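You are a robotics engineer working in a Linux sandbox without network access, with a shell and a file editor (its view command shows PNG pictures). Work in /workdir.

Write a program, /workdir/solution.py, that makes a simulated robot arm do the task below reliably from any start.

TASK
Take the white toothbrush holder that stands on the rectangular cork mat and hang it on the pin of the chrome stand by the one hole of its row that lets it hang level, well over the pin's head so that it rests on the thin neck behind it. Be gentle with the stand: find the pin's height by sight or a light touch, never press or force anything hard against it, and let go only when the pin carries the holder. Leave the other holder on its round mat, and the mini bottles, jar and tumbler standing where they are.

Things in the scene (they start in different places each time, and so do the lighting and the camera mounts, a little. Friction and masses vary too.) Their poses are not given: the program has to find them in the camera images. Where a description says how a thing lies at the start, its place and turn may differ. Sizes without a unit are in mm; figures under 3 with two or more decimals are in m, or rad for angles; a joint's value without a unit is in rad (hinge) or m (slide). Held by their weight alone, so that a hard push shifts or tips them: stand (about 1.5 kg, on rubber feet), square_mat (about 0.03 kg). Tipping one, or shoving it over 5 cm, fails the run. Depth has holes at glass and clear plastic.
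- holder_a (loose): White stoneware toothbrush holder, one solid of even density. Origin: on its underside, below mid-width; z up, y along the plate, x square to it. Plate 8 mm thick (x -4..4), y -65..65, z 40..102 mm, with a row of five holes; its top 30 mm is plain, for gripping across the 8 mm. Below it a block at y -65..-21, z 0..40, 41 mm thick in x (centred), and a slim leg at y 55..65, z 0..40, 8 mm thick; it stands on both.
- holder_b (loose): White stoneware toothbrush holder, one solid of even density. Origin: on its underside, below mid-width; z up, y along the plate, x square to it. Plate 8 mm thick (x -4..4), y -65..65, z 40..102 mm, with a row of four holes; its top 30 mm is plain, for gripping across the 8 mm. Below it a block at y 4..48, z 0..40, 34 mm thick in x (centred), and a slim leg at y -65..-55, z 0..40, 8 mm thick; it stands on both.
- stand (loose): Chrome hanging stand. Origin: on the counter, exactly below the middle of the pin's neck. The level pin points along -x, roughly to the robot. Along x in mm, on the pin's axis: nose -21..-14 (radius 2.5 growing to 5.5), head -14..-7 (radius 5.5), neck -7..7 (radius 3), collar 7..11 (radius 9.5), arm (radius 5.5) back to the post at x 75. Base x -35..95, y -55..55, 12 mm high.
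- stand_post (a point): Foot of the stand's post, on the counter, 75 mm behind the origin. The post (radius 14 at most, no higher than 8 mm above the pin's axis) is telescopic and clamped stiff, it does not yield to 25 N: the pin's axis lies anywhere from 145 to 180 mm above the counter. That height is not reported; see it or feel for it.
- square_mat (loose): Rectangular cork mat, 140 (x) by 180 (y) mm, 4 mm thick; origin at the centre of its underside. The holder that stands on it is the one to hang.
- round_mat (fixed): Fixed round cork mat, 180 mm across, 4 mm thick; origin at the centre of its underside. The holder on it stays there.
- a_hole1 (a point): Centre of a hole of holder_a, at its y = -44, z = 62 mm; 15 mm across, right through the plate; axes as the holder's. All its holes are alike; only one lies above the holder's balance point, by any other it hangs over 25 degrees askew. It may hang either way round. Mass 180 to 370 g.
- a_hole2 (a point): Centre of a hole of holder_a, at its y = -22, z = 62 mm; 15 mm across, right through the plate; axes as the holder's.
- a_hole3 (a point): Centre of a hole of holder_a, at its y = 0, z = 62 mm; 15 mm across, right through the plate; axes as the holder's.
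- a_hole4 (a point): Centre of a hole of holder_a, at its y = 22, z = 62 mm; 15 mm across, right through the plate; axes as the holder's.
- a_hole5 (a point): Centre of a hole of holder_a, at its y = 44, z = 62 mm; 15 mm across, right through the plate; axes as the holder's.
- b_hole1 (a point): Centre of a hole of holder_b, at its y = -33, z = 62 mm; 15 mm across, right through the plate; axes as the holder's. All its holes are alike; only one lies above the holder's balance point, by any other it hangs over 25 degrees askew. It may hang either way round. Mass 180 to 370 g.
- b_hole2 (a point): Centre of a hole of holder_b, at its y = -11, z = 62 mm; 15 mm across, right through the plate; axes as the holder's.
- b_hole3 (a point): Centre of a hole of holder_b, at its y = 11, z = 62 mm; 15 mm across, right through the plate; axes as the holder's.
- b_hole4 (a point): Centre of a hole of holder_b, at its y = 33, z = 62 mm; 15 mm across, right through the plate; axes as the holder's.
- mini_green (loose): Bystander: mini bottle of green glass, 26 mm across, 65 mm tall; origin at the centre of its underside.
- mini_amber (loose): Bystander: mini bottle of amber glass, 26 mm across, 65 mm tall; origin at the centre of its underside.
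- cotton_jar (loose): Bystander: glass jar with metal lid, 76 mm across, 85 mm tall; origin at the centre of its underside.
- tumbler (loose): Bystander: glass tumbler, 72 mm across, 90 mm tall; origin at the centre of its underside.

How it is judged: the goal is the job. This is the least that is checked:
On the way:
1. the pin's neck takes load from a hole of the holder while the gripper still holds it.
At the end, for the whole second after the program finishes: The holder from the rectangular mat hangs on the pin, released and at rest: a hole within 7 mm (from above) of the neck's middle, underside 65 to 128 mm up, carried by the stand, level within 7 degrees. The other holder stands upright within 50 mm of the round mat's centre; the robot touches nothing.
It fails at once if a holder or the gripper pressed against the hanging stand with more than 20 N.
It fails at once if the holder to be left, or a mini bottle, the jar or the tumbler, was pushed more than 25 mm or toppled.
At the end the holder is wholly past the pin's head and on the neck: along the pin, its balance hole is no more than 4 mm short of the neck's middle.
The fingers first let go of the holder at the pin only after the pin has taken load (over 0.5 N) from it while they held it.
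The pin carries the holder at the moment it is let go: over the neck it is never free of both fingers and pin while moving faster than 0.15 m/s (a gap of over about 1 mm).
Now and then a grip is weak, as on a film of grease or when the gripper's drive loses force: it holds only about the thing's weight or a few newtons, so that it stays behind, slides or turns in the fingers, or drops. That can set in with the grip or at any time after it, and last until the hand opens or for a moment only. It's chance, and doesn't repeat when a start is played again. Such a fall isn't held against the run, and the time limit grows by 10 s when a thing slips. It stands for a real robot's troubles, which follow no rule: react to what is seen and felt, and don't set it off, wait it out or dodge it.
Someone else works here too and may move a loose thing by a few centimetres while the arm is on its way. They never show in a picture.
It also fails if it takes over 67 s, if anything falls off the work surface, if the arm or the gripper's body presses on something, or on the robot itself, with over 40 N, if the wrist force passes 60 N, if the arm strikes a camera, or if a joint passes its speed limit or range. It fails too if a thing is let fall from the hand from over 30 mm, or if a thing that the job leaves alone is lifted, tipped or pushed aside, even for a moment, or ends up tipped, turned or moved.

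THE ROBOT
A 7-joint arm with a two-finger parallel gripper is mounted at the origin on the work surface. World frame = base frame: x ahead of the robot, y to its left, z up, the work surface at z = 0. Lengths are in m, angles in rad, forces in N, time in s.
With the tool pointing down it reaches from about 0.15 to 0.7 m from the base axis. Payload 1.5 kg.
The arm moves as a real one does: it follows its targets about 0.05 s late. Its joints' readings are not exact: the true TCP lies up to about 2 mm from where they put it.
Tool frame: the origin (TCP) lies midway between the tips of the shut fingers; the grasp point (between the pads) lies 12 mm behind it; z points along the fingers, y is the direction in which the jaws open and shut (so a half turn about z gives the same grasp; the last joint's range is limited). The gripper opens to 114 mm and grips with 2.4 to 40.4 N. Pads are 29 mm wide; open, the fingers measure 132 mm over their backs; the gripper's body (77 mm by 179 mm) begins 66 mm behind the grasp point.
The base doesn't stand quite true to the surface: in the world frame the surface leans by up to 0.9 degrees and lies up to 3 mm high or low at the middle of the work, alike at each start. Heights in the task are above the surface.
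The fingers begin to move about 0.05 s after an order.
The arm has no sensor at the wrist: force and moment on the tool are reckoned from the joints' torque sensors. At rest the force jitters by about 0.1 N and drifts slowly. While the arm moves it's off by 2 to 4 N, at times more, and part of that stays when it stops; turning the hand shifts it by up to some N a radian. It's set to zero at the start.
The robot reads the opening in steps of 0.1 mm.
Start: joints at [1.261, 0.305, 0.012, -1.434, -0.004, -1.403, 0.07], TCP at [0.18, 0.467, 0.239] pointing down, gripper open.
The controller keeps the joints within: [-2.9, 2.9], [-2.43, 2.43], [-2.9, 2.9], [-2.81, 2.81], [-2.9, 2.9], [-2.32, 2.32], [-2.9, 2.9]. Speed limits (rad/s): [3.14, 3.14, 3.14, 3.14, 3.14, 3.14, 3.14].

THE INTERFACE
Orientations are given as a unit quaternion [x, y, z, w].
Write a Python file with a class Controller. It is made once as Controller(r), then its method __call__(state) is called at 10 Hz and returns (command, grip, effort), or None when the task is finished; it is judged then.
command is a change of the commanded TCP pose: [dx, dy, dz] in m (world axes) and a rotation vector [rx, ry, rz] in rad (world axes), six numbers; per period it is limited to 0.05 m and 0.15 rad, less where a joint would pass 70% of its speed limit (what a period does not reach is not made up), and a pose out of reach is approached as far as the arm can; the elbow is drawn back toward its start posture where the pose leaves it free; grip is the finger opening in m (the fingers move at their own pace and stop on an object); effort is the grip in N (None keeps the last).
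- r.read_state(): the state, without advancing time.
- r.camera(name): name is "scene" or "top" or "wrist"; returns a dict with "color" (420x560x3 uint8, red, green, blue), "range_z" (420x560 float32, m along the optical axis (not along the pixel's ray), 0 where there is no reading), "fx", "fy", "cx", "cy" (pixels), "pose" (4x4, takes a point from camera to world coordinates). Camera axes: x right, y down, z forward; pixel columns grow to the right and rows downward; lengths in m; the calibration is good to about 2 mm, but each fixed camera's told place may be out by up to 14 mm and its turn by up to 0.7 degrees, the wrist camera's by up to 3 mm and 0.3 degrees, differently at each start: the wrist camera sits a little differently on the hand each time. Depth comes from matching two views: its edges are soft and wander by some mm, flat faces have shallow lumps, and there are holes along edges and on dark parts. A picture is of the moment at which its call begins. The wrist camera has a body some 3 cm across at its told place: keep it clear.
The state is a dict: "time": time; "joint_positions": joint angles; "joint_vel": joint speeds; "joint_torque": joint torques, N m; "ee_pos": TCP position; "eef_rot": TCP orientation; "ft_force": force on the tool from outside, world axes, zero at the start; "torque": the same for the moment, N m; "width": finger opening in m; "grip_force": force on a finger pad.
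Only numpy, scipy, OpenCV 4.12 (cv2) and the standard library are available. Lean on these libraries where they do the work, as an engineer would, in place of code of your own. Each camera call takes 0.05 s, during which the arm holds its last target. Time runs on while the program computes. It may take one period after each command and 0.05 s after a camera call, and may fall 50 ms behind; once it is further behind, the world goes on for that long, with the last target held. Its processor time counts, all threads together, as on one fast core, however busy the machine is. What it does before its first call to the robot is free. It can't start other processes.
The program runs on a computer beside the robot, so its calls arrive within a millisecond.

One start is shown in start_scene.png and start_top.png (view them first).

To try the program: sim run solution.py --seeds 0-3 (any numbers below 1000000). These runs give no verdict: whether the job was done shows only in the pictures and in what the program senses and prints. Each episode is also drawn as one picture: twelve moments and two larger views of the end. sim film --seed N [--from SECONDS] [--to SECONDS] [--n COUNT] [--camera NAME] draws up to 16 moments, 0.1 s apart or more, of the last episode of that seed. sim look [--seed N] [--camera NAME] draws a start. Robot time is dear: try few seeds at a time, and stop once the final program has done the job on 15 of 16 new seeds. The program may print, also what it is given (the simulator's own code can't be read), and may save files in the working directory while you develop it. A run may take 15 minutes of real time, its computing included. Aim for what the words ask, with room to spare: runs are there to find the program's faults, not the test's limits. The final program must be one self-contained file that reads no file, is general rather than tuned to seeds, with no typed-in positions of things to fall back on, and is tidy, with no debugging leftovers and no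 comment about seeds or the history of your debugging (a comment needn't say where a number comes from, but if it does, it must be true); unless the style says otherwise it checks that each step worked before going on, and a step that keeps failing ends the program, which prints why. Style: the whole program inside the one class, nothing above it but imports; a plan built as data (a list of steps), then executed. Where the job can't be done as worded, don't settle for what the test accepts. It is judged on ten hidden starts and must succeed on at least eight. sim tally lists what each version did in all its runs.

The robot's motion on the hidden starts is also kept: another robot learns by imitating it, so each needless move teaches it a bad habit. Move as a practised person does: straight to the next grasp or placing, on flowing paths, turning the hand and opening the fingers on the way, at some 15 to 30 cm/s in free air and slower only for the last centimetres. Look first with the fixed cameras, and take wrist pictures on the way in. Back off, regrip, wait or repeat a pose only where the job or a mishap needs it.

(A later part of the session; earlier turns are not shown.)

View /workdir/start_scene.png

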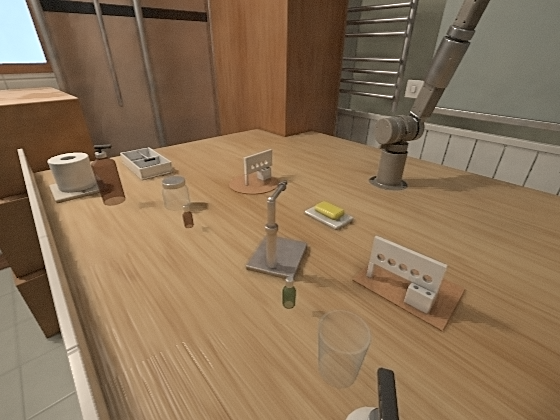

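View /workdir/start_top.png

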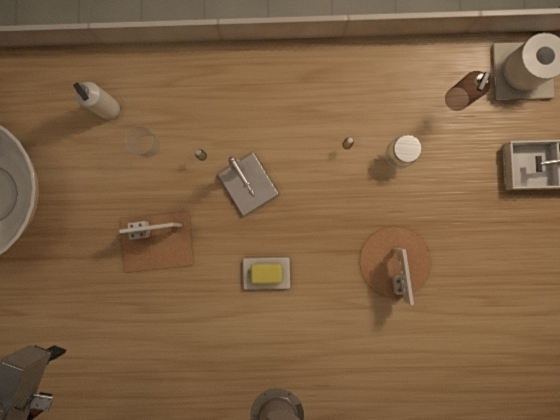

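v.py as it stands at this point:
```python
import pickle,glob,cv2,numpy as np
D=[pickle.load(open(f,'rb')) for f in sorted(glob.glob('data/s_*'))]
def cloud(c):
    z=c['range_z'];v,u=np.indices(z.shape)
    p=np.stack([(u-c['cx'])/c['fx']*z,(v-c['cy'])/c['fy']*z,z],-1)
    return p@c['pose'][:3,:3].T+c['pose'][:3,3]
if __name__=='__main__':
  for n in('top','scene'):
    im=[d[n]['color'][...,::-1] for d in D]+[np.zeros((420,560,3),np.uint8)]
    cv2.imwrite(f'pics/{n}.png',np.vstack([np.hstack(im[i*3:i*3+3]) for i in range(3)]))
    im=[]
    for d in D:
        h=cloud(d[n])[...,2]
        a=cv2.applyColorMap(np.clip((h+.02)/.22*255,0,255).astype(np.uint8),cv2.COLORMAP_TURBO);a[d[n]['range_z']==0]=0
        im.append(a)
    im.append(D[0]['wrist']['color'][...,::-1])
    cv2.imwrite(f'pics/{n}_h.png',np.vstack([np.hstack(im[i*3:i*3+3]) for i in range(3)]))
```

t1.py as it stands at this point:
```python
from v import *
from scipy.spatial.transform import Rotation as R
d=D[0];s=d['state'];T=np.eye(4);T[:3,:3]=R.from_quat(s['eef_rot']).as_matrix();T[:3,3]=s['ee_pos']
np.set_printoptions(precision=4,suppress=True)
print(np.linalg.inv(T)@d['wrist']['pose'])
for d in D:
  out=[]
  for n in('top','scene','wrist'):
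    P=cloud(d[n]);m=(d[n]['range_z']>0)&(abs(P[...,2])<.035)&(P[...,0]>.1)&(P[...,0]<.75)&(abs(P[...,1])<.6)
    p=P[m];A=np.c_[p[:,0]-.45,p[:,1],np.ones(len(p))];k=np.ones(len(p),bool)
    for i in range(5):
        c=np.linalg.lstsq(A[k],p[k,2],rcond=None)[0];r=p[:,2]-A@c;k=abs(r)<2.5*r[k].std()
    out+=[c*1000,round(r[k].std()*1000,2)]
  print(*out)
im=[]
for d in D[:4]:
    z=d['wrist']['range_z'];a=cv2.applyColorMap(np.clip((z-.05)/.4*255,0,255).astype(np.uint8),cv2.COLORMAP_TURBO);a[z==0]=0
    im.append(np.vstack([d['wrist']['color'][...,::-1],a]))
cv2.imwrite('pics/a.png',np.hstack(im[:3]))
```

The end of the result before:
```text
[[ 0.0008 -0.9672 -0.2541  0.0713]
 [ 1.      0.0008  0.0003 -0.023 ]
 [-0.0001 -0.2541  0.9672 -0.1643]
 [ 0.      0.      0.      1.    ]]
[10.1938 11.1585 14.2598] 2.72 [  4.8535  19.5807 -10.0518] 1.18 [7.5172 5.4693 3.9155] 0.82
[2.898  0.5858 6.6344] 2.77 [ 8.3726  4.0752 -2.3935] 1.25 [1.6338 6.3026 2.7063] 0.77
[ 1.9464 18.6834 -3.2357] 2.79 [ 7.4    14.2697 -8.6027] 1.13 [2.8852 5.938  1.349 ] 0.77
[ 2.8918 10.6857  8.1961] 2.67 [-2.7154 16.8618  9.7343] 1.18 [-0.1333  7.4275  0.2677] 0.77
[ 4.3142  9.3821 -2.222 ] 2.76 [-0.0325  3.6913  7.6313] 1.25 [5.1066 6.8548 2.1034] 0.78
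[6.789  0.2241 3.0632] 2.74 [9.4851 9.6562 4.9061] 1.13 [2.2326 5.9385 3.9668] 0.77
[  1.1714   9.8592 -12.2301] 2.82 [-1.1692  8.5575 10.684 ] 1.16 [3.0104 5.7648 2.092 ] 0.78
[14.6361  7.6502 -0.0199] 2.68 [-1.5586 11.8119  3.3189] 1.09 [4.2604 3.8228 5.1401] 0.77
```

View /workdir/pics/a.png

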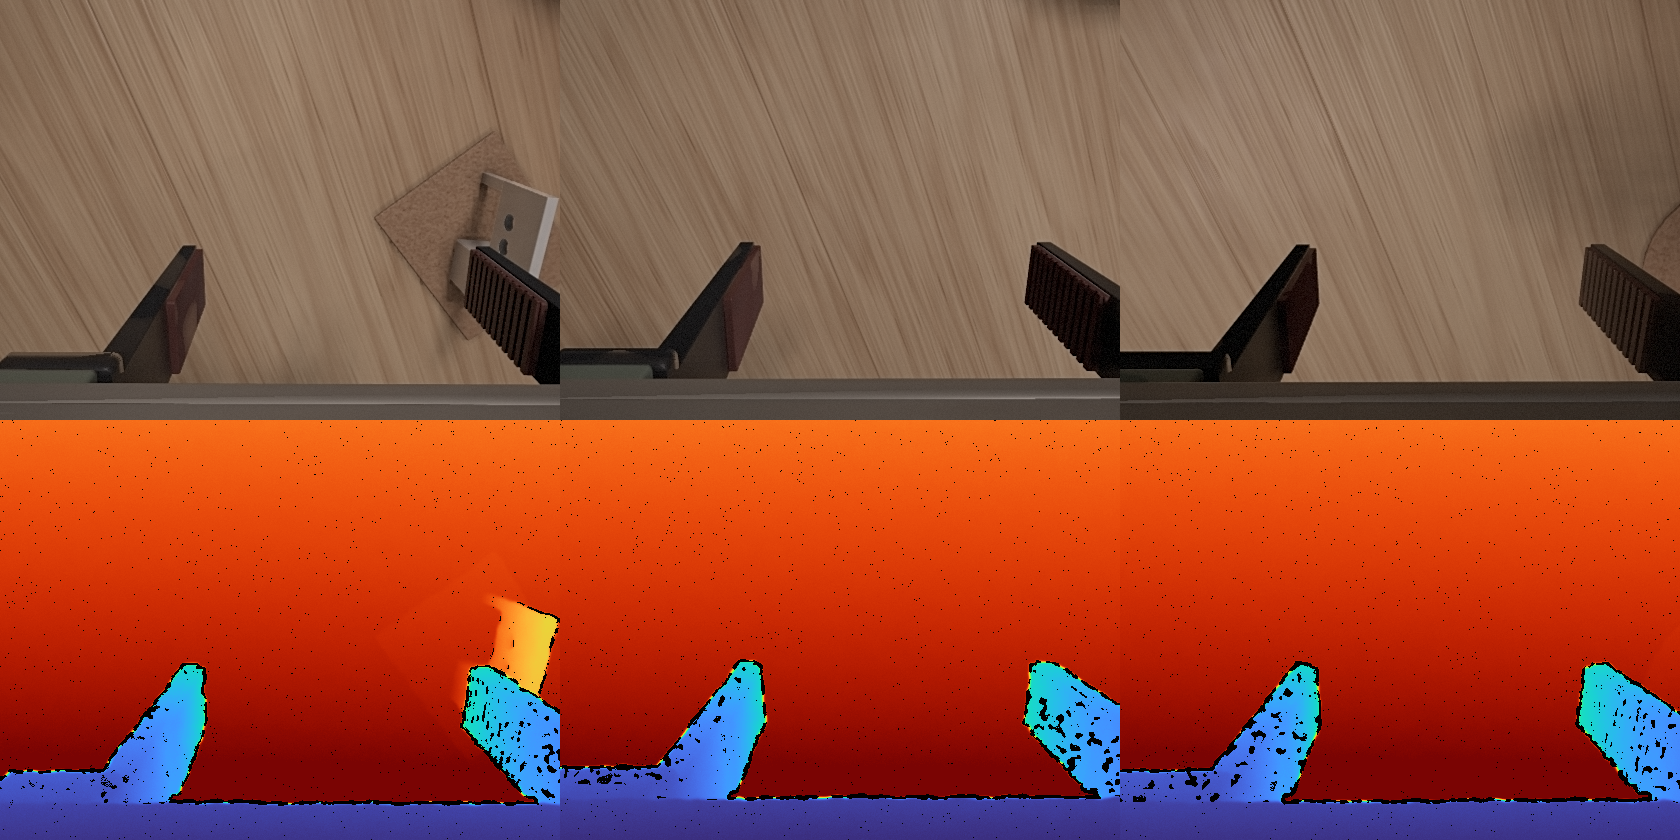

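```bash
cd /workdir; cat > t2.py <<'E'
from v import *
import time
from scipy import ndimage as ni
def level(c):
    P=cloud(c);ok=c['range_z']>0
    p=P[::4,::4][ok[::4,::4]];p=p[(abs(p[:,2])<.04)&(np.hypot(p[:,0],p[:,1])<.8)&(p[:,0]>0)]
    A=np.c_[p[:,:2],np.ones(len(p))];k=np.ones(len(p),bool)
    for i in range(5):
        co=np.linalg.lstsq(A[k],p[k,2],rcond=None)[0];r=p[:,2]-A@co;k=abs(r)<2.5*r[k].std()
    h=P[...,2]-P[...,:2]@co[:2]-co[2];h[~ok]=0
    return P,h,co
def bars(P,h,lo,hi):
    m=(h>lo)&(np.hypot(P[...,0],P[...,1])<.8)
    n,l=cv2.connectedComponents(cv2.dilate(m.astype(np.uint8),np.ones((7,7),np.uint8)))
    out=[]
    for i in range(1,n):
        k=(l==i)&m
        if k.sum()<20: continue
        p=P[k][:,:2];c=p.mean(0);u=np.linalg.svd(p-c,full_matrices=False)[2];q=(p-c)@u.T
        a,b=np.percentile(q,[1,99],axis=0)
        out.append((c+(a+b)/2@u,np.degrees(np.arctan2(u[0,1],u[0,0]))%180,b-a,np.percentile(h[k],85),k.sum()))
    return out
np.set_printoptions(precision=3,suppress=True)
for d in D:
  for cam in ('top','scene'):
    P,h,co=level(d[cam]);print(cam)
    for b in bars(P,h,.055,0):
        if b[2][0]>.07: print('  ',*b)
E
python3 t2.py
```

```text
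top
   [0.702 0.06 ] 153.39465799646416 [0.107 0.024] 0.15005961808010942 212
   [ 0.623 -0.161] 89.47336041339086 [0.126 0.022] 0.09672315420356194 345
   [0.517 0.593] 144.23798762992678 [0.12  0.029] 0.12313633143704773 214
   [0.326 0.355] 66.49639489314046 [0.129 0.02 ] 0.09763350484290155 422
   [0.196 0.451] 165.30179817077706 [0.163 0.062] 0.410104352303045 2373
   [0.068 0.002] 107.7277651721225 [0.096 0.054] 0.2219435271996466 440
scene
   [-0.253 -0.723] 171.41783684642704 [0.264 0.087] 0.529401211324954 5353
   [-0.311 -0.075] 2.508679155477417 [0.765 0.699] 0.4679956993340558 16098
   [ 0.683 -0.339] 71.92573288817908 [0.1  0.06] 0.08564047189568265 246
   [ 0.616 -0.074] 65.98144724285531 [0.322 0.1  ] 0.15244767744754073 1019
   [0.295 0.36 ] 62.573438546166564 [0.138 0.049] 0.10013331105535393 1420
top
   [0.655 0.033] 15.799504475406593 [0.075 0.021] 0.1449873968688742 139
   [0.494 0.602] 141.69943561533103 [0.18 0.04] 0.12055812227486937 450
   [ 0.51  -0.358] 47.521652319311585 [0.128 0.019] 0.09775281684242933 367
   [0.51  0.235] 90.76312659440472 [0.131 0.013] 0.09163213337620504 125
   [0.185 0.467] 165.28441719043258 [0.177 0.105] 0.4166613931797453 3762
   [ 0.051 -0.009] 108.34955029681045 [0.106 0.067] 0.23665697564268312 770
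scene
   [-0.243 -0.727] 171.51970250174077 [0.262 0.084] 0.5085735111370734 5177
   [-0.309 -0.08 ] 2.3704274188097245 [0.768 0.714] 0.4688758402345615 16442
   [ 0.495 -0.371] 51.93762159408966 [0.186 0.018] 0.10041422303786729 141
   [ 0.687 -0.306] 86.45858348236088 [0.084 0.058] 0.08499310254601633 260
   [0.634 0.012] 39.84730925209624 [0.151 0.062] 0.1462838366813991 547
   [0.495 0.24 ] 86.76406304731772 [0.132 0.035] 0.10086895572998389 1388
top
   [0.64  0.076] 159.9717262526735 [0.101 0.03 ] 0.16619202904572233 247
   [0.488 0.614] 145.77007223820763 [0.134 0.031] 0.12151225409458509 291
   [0.431 0.278] 60.545635445828395 [0.126 0.018] 0.096996242780184 312
   [ 0.388 -0.345] 98.52548836027844 [0.126 0.017] 0.09430640213945361 254
   [0.181 0.465] 166.43390770322455 [0.156 0.063] 0.41557893543002206 2974
   [0.041 0.008] 79.26532272072093 [0.079 0.053] 0.21507215841632363 295
scene
   [-0.239 -0.731] 171.92172519585398 [0.26 0.08] 0.508705284512046 5200
   [-0.307 -0.076] 179.3691549527218 [0.768 0.728] 0.469229185337505 17386
   [ 0.388 -0.373] 92.48889408624022 [0.14  0.049] 0.09813014383709141 358
   [0.625 0.017] 17.461471581134152 [0.164 0.089] 0.17285299680908645 712
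   [0.439 0.258] 59.3641662311716 [0.139 0.03 ] 0.10121452688906281 1197
top
   [ 0.571 -0.007] 9.338737444071057 [0.104 0.024] 0.14176209472899656 243
   [0.519 0.592] 146.48835842783106 [0.106 0.03 ] 0.12253964536721944 244
   [ 0.409 -0.218] 102.79327567449907 [0.124 0.018] 0.09537736411972622 251
   [0.422 0.349] 85.23957810688356 [0.129 0.016] 0.0917282699538106 233
   [0.202 0.473] 161.44920733808732 [0.168 0.107] 0.38830755468197753 2063
   [0.062 0.002] 87.99501182148016 [0.077 0.049] 0.1983682208192259 256
scene
   [-0.251 -0.726] 171.15034405114878 [0.255 0.079] 0.49783057237882355 4970
   [-0.313 -0.073] 1.8575101138280719 [0.765 0.695] 0.46262496255149244 16332
   [ 0.476 -0.131] 49.18039106908527 [0.368 0.101] 0.13515230061241507 784
   [ 0.708 -0.333] 61.877132450254464 [0.085 0.033] 0.08608282339612328 159
   [0.394 0.343] 83.78963056000941 [0.128 0.041] 0.10092212893033621 1685
top
   [ 0.695 -0.297] 143.17280927578892 [0.071 0.06 ] 0.08654242432027566 549
   [0.597 0.101] 177.77964771728136 [0.102 0.028] 0.15906280033186485 218
   [0.514 0.592] 144.6021746011787 [0.122 0.035] 0.12165211445575892 296
   [0.449 0.41 ] 104.73105051233266 [0.14  0.019] 0.09528301021114799 296
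   [ 0.35  -0.322] 76.93666020463756 [0.134 0.015] 0.08783450917134417 171
   [0.195 0.471] 163.74701188571007 [0.162 0.105] 0.413215173679887 2738
   [ 0.054 -0.   ] 98.33162489593691 [0.097 0.063] 0.2255733328442221 518
scene
   [-0.234 -0.732] 172.24586736624727 [0.264 0.08 ] 0.5253558516243324 5471
   [-0.296 -0.086] 5.471920697544683 [0.77  0.677] 0.4857609822164206 16070
   [ 0.362 -0.328] 78.02192553072778 [0.13  0.021] 0.09664186597970355 220
   [ 0.706 -0.308] 80.29270755097244 [0.089 0.06 ] 0.0862553708527108 292
   [0.537 0.054] 22.91842302751942 [0.247 0.057] 0.16546216093898491 623
   [0.434 0.395] 105.70391705029769 [0.128 0.043] 0.10115393196432598 2629
top
   [ 0.596 -0.222] 28.827436608775315 [0.13  0.019] 0.09690366397274422 333
   [ 0.576 -0.025] 20.102956974371864 [0.095 0.026] 0.16371846081251465 159
   [0.511 0.59 ] 145.37419223511637 [0.142 0.045] 0.12132204245063126 378
   [0.425 0.259] 93.87966789549483 [0.118 0.014] 0.09114074674403273 195
   [0.185 0.464] 166.0735810443321 [0.156 0.104] 0.40182700487531686 2181
   [ 0.047 -0.006] 94.51670527264562 [0.079 0.054] 0.19184084503058146 299
scene
   [-0.235 -0.729] 171.80070685341838 [0.27  0.082] 0.5015175021800615 5304
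   [-0.299 -0.085] 1.115853354268986 [0.761 0.744] 0.4651634723115801 17144
   [ 0.604 -0.239] 32.102382805720524 [0.16  0.053] 0.09985037506564433 518
   [ 0.53  -0.082] 39.104764926455154 [0.27  0.059] 0.16642840780568227 476
   [ 0.727 -0.272] 67.08796837061236 [0.094 0.046] 0.08443724077381169 273
   [0.421 0.263] 92.54603590979549 [0.131 0.047] 0.09968474169268575 1345
top
   [0.658 0.127] 167.73404952576155 [0.091 0.019] 0.1652050933631426 189
   [ 0.565 -0.359] 73.68280088376427 [0.128 0.019] 0.09833033012172739 339
   [0.489 0.609] 143.37672160220643 [0.157 0.037] 0.12398334431445639 304
   [0.385 0.261] 142.21276186676124 [0.13  0.022] 0.09801185575207699 317
   [0.184 0.455] 166.4183402969547 [0.159 0.06 ] 0.41624378703633214 3111
   [0.045 0.005] 92.57477645621307 [0.084 0.057] 0.21283722621084125 305
scene
   [-0.242 -0.73 ] 171.98521113790432 [0.254 0.079] 0.5445981849805746 5218
   [-0.31  -0.036] 179.549432167264 [0.776 0.771] 0.4916464228272045 18858
   [ 0.566 -0.363] 72.91092967336587 [0.141 0.022] 0.09976633392920851 120
   [ 0.705 -0.315] 72.86246274179973 [0.092 0.058] 0.08503305135012125 263
   [0.597 0.062] 32.43550466931531 [0.26  0.077] 0.17133303841966863 780
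   [0.374 0.243] 146.5628476206702 [0.139 0.041] 0.10055542140247159 1055
   [0.657 0.385] 9.195760280975282 [0.079 0.031] 0.13378586017527783 20
top
   [ 0.636 -0.064] 31.09445555510709 [0.107 0.029] 0.14998938192759345 211
   [0.494 0.601] 144.08241916351466 [0.168 0.045] 0.12139002005029727 414
   [0.523 0.226] 47.02217705840857 [0.13  0.016] 0.0943177693175633 223
   [ 0.404 -0.338] 157.69399197842574 [0.123 0.019] 0.0985232562491794 418
   [0.179 0.455] 161.976211863915 [0.168 0.084] 0.41355681839273595 2891
   [ 0.054 -0.005] 111.35691979074032 [0.084 0.049] 0.20544215722851142 318
scene
   [-0.262 -0.717] 170.2462739949086 [0.28  0.091] 0.5155815809717164 5827
   [-0.312 -0.077] 4.000240368298905 [0.771 0.678] 0.4518998945720108 15783
   [ 0.515 -0.196] 48.30215502669007 [0.454 0.115] 0.141003185471789 979
   [ 0.669 -0.304] 89.39433920395079 [0.081 0.066] 0.08536156534372807 258
   [0.512 0.231] 47.76136678420004 [0.139 0.019] 0.10325742388283521 800
```

```bash
cd /workdir; cat > t3.py <<'E'
from v import *
import time
cv2.setNumThreads(1)
exec(open('t2.py').read().split('np.set_print')[0])
def project(c,p):
    q=(p-c['pose'][:3,3])@c['pose'][:3,:3]
    return q[...,:2]/q[...,2:]*(c['fx'],c['fy'])+(c['cx'],c['cy'])
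def sample(img,uv):
    s=uv.shape[:-1];uv=uv.reshape(-1,s[-1],2).astype(np.float32)
    return cv2.remap(img,uv,None,cv2.INTER_LINEAR,borderMode=cv2.BORDER_REPLICATE).reshape(s+img.shape[2:])
def rect(a,b):
    t=np.linspace(-.85,.85,12);o=np.ones(12)
    p=np.r_[np.c_[o,t],np.c_[-o,t],np.c_[t,o],np.c_[t,-o]]
    return p*(a/2,b/2),np.trunc(p)
def circ(r):
    t=np.linspace(0,2*np.pi,48,endpoint=False);n=np.c_[np.cos(t),np.sin(t)];return n*r,n
def outline(c,co,cen,z,shape,yaws,reach):
    px=.002;N=int((reach+.13)/px);g=np.arange(-N,N+1)*px
    xy=np.stack(np.meshgrid(g,g,indexing='ij'),-1)+cen
    uv=project(c,np.dstack([xy,xy@co[:2]+co[2]+z]))
    L=np.log(sample(c['color'],uv).astype(np.float32)+8)
    F=cv2.GaussianBlur(np.dstack([L.mean(2)*.25,L[...,0]-L[...,1],L[...,1]-L[...,2]]),(0,0),.8)
    M=int(reach/px);best=(0,)
    cut=lambda q:F[N+q[0]-M:N+q[0]+M+1,N+q[1]-M:N+q[1]+M+1]
    for y in yaws:
        R=np.array([[np.cos(y),np.sin(y)],[-np.sin(y),np.cos(y)]])
        a,b=[np.rint((shape[0]+s*shape[1])@R/px).astype(int) for s in(-.003,.003)]
        acc=0
        for i,j in zip(a,b):
            acc=acc+np.clip(cut(i)-cut(j),-.04,.04)
        s=np.linalg.norm(acc,axis=2)/len(a)/.04
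        k=np.unravel_index(s.argmax(),s.shape)
        if s[k]>best[0]:best=(s[k],cen+(np.array(k)-M)*px,y)
    return best
ims=[]
for d in D:
    c=d['top'];P,h,co=level(c);im=c['color'][...,::-1].copy();t=time.time()
    def draw(b,sh,z,col):
        y=b[2];R=np.array([[np.cos(y),np.sin(y)],[-np.sin(y),np.cos(y)]]);xy=sh[0]@R+b[1]
        for u in project(c,np.c_[xy,xy@co[:2]+co[2]+z]):cv2.circle(im,tuple(np.rint(u).astype(int).tolist()),0,col)
    for b in bars(P,h,.055,0):
        if .1<b[2][0]<.15 and b[2][1]<.035 and b[3]<.11:
            r=outline(c,co,b[0],.004,rect(.14,.18),np.radians(np.arange(0,180,4)),.07);o=outline(c,co,b[0],.004,circ(.09),[0],.06)
            print('mat %.2f %.2f'%(r[0],o[0]),np.degrees(r[2]),r[1]-b[0],o[1]-b[0]);draw(r,rect(.14,.18),.004,(255,0,0));draw(o,circ(.09),.004,(0,255,0))
        if .13<b[3]<.2 and b[0][0]>.3 and b[2][0]>.06:
            r=outline(c,co,b[0],.012,rect(.13,.11),np.radians(np.arange(-44,45,2)),.05);print('st',r,b[1]);draw(r,rect(.13,.11),.012,(0,0,255))
    print(time.time()-t)
    ims.append(im)
ims.append(im*0)
cv2.imwrite('pics/a.png',np.vstack([np.hstack(ims[i*3:i*3+3]) for i in range(3)]))
E
python3 t3.py
```

View /workdir/pics/a.png

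```text
st (np.float32(1.3949411), array([0.68996498, 0.06004119]), np.float64(-0.3839724354387525)) 153.39465799646416
mat 0.75 1.22 0.0 [-0.052 -0.018] [-0.004  0.016]
mat 1.03 0.34 16.0 [ 0.01  -0.016] [-0.016 -0.028]
0.2447192668914795
st (np.float32(1.4979721), array([0.63715496, 0.02729809]), np.float64(0.3141592653589793)) 15.799504475406593
mat 0.70 1.48 88.0 [0.008 0.01 ] [ 0.006 -0.012]
mat 1.32 0.50 0.0 [ 0.032 -0.022] [ 0.016 -0.026]
0.19478249549865723
st (np.float32(1.4375486), array([0.63219446, 0.07595961]), np.float64(-0.24434609527920614)) 159.9717262526735
mat 0.70 0.94 72.0 [-0.002 -0.012] [0.006 0.006]
mat 0.85 0.47 8.0 [-0.002 -0.006] [ 0.006 -0.002]
0.24092531204223633
st (np.float32(1.5603304), array([ 0.56733166, -0.00733594]), np.float64(0.20943951023931956)) 9.338737444071057
mat 0.58 0.97 12.000000000000002 [0.068 0.018] [0.018 0.01 ]
mat 1.06 0.39 160.0 [ 0.036 -0.026] [ 0.05  -0.024]
0.22336816787719727
st (np.float32(1.3357102), array([0.5867658 , 0.09491209]), np.float64(0.0)) 177.77964771728136
mat 0.80 1.06 84.0 [ 0.002 -0.048] [ 0.004 -0.03 ]
mat 1.17 0.46 0.0 [ 0.008 -0.012] [-0.006 -0.016]
0.21705245971679688
mat 0.63 1.14 84.0 [-0.02  0.02] [-0.024  0.   ]
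st (np.float32(1.6512115), array([ 0.56848194, -0.02462778]), np.float64(0.2792526803190927)) 20.102956974371864
mat 1.48 0.51 24.000000000000004 [-0.016  0.01 ] [0.   0.02]
0.2443559169769287
st (np.float32(1.4834977), array([0.65012871, 0.12312819]), np.float64(-0.03490658503988659)) 167.73404952576155
mat 0.95 0.38 8.0 [-0.024  0.026] [-0.008  0.014]
mat 0.71 1.36 136.0 [ 0.028 -0.016] [ 0.012 -0.002]
0.24105191230773926
st (np.float32(1.5696895), array([ 0.6243789 , -0.06164542]), np.float64(0.4537856055185257)) 31.09445555510709
mat 0.73 0.36 68.0 [ 0.    -0.032] [ 0.058 -0.06 ]
mat 0.58 0.92 48.00000000000001 [ 0.004 -0.034] [ 0.016 -0.018]
0.23999476432800293
```

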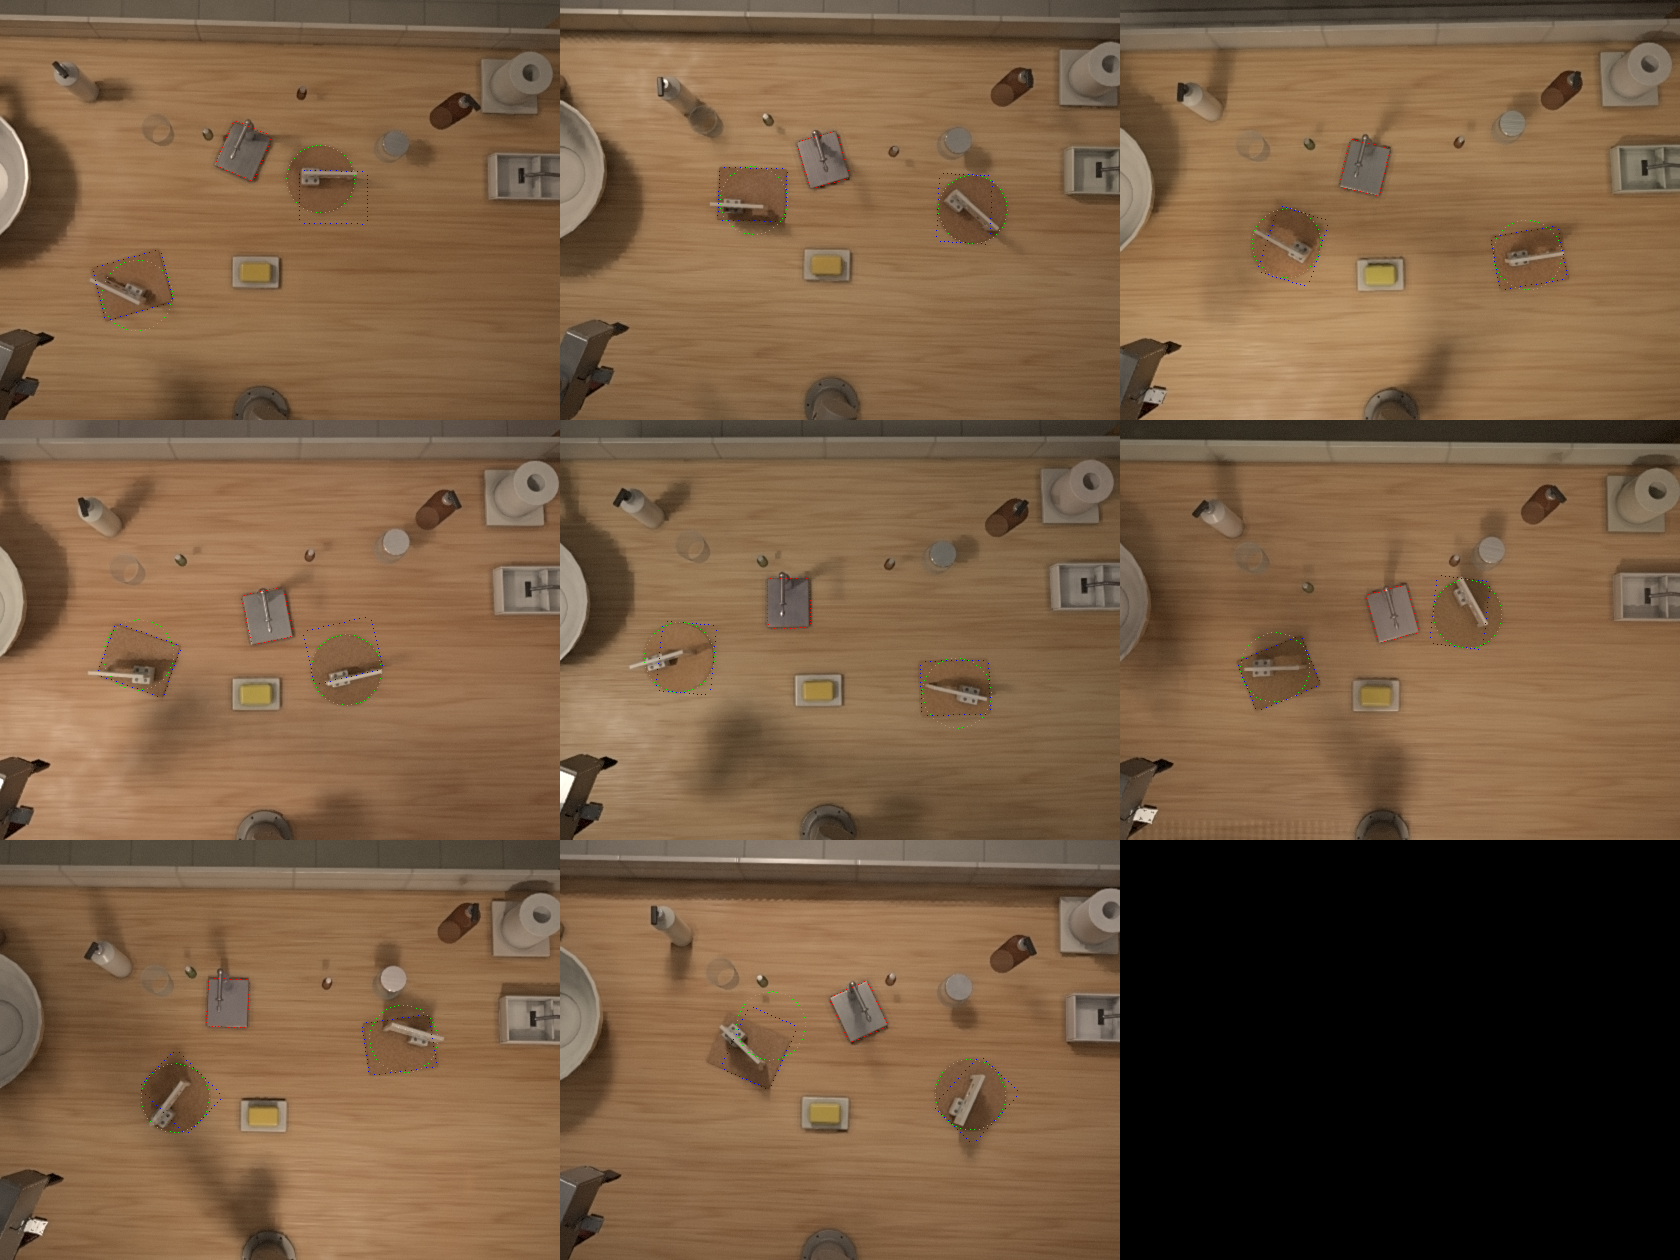

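```bash
cd /workdir; cat > fly.py <<E
import numpy as np, cv2, pickle, time
from scipy.spatial.transform import Rotation as Rot
$(sed -n '/^def cloud/,/return p@/p' v.py)
$(sed -n '/^def level/,/return out/p' t2.py)
$(sed -n '/^def project/,/return best/p' t3.py)
E
cat >> fly.py <<'E'
def down(y): return Rot.from_euler('z',y)*Rot.from_euler('x',np.pi)
class Controller:
    def __init__(s,r):
        s.r=r;s.log=[];s.pics=[];s.g=s.run();s.w=.06;s.tag=''
    def __call__(s,st):
        s.st=st
        try: c=next(s.g)
        except StopIteration:
            pickle.dump((s.log,s.pics),open('/workdir/data/f_%d.pkl'%time.time_ns(),'wb'));return None
        s.log.append((st,s.p.copy(),s.tag));return c,s.w,35
    def pic(s,n='wrist'):
        st=s.r.read_state();c=s.r.camera(n);c['st']=st;c['tag']=s.tag;c['name']=n;s.pics.append(c);return c
    def go(s,p,y,T,every=0):
        p0,R0=s.p.copy(),s.R;rv=(down(y)*R0.inv()).as_rotvec();n=int(T*10)
        for i in range(1,n+1):
            if every and i%every==0:s.pic()
            u=(1-np.cos(np.pi*i/n))/2;q=p0+u*(np.array(p)-p0);R=Rot.from_rotvec(rv*u)*R0
            c=np.r_[q-s.p,(R*s.R.inv()).as_rotvec()];s.p,s.R=q,R;yield c
    def wait(s,n):
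        for i in range(n):yield np.zeros(6)
    def run(s):
        c=s.pic('top');P,h,co=level(c);H=[]
        for b in bars(P,h,.055,0):
            if .1<b[2][0]<.15 and b[2][1]<.035 and b[3]<.11:
                H.append((outline(c,co,b[0],.004,rect(.14,.18),np.radians(np.arange(0,180,4)),.07)[0]-outline(c,co,b[0],.004,circ(.09),[0],.06)[0],b))
            if .13<b[3]<.2 and b[0][0]>.3 and b[2][0]>.06:
                S=outline(c,co,b[0],.012,rect(.13,.11),np.radians(np.arange(-44,45,2)),.05)
        b=max(H,key=lambda a:a[0])[1];y=np.radians(b[1])
        s.p=s.st['ee_pos'].copy();s.R=Rot.from_quat(s.st['eef_rot']);s.tag='in'
        yield from s.go([*b[0],.19],y,3,4);yield from s.wait(3)
        c=s.pic();P,h,co=level(c);p=P[(h>.098)&(h<.115)&(np.linalg.norm(P[...,:2]-b[0],axis=2)<.11)][:,:2]
        m=p.mean(0);u=np.linalg.svd(p-m,full_matrices=False)[2];lo,hi=np.percentile((p-m)@u.T,[.5,99.5],axis=0);m=m+(lo+hi)/2@u
        y=np.arctan2(u[0,1],u[0,0])%np.pi;ax=np.array([np.cos(y),np.sin(y)])
        k=(P[(h>.038)&(h<.05)&(np.linalg.norm(P[...,:2]-m,axis=2)<.08)][:,:2]-m)@ax;print(m,b[0],hi-lo,np.median(k))
        m=m+ax*np.sign(np.median(k))*(.022 if abs(np.median(k))>.034 else .011);z=m@co[:2]+co[2]
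        s.tag='down';yield from s.go([*m,z+.085],y,1.5,3);yield from s.wait(3);s.pic();s.w=0;s.tag='close';yield from s.wait(10);s.pic()
        s.tag='lift';yield from s.go([*m,.23],y,1.5,5);yield from s.wait(3);s.pic()
        X=np.array([np.cos(S[2]),np.sin(S[2])]);o=S[1]-.03*X;s.tag='carry'
        yield from s.go([*(o-.09*X),.23],S[2]+np.pi/2,2.5,3);yield from s.wait(4);s.pic();s.tag='near'
        yield from s.go([*(o-.055*X),.185],S[2]+np.pi/2,1.2,3);yield from s.wait(5);s.pic();s.pic('scene');s.pic('top')
        s.tag='slow'
        for d in([-.001,0,0],[0,0,-.0004]):
            for i in range(15): s.p=s.p+d;yield np.r_[d,0,0,0]
            yield from s.wait(5)
        s.pic()
E
sim run fly.py --seeds 0-3; ls data pics
```

```text
seed 0: ran (19.76 s, 0.11 s of it while the program computed)
  peaks (forces smoothed over 0.04 s; joint_speed as a share of its limit): {'wrist_N': 4.48, 'joint_speed': 0.39}
  printed:
    [0.41182327 0.3427409 ] [0.42371249 0.35307867] [0.12793912 0.00778248] -0.03792080848103213
seed 1: ran (19.79 s, 0.14 s of it while the program computed)
  peaks (forces smoothed over 0.04 s; joint_speed as a share of its limit): {'wrist_N': 8.32, 'joint_speed': 0.89}
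  printed:
    [ 0.39694911 -0.36221405] [ 0.38847138 -0.3503138 ] [0.12946681 0.00914542] 0.026842330113426897
seed 2: ran (19.76 s, 0.11 s of it while the program computed)
  peaks (forces smoothed over 0.04 s; joint_speed as a share of its limit): {'wrist_N': 4.99, 'joint_speed': 0.36}; upsets: ['stand was moved 19 mm at 13.3 s']
  printed:
    [0.31480456 0.34750726] [0.32548546 0.35593891] [0.12890543 0.00829573] -0.02277122914773494
seed 3: ran (19.82 s, 0.17 s of it while the program computed)
  peaks (forces smoothed over 0.04 s; joint_speed as a share of its limit): {'wrist_N': 3.71, 'joint_speed': 0.43}; upsets: ['stand was moved 25 mm at 3.2 s']
  printed:
    [0.5044469  0.23985662] [0.50824405 0.23451561] [0.12780223 0.00885926] 0.025773565780059203
seed 0 drawn, picture: /workdir/pics/film_12_0.png
seed 1 drawn, picture: /workdir/pics/film_12_1.png
seed 2 drawn, picture: /workdir/pics/film_12_2.png
seed 3 drawn, picture: /workdir/pics/film_12_3.png
4 run
data:
f_1799219081791882980.pkl
f_1799219082678923082.pkl
f_1799219082755730461.pkl
f_1799219090389858927.pkl
s_1799218804562511983.pkl
s_1799218804786895582.pkl
s_1799218804795318778.pkl
s_1799218805098067625.pkl
s_1799218810607704547.pkl
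s_1799218810958041755.pkl
s_1799218811086126544.pkl
s_1799218811139583659.pkl

pics:
a.png
film_12_0.png
film_12_1.png
film_12_2.png
film_12_3.png
scene.png
scene_h.png
top.png
top_h.png
```

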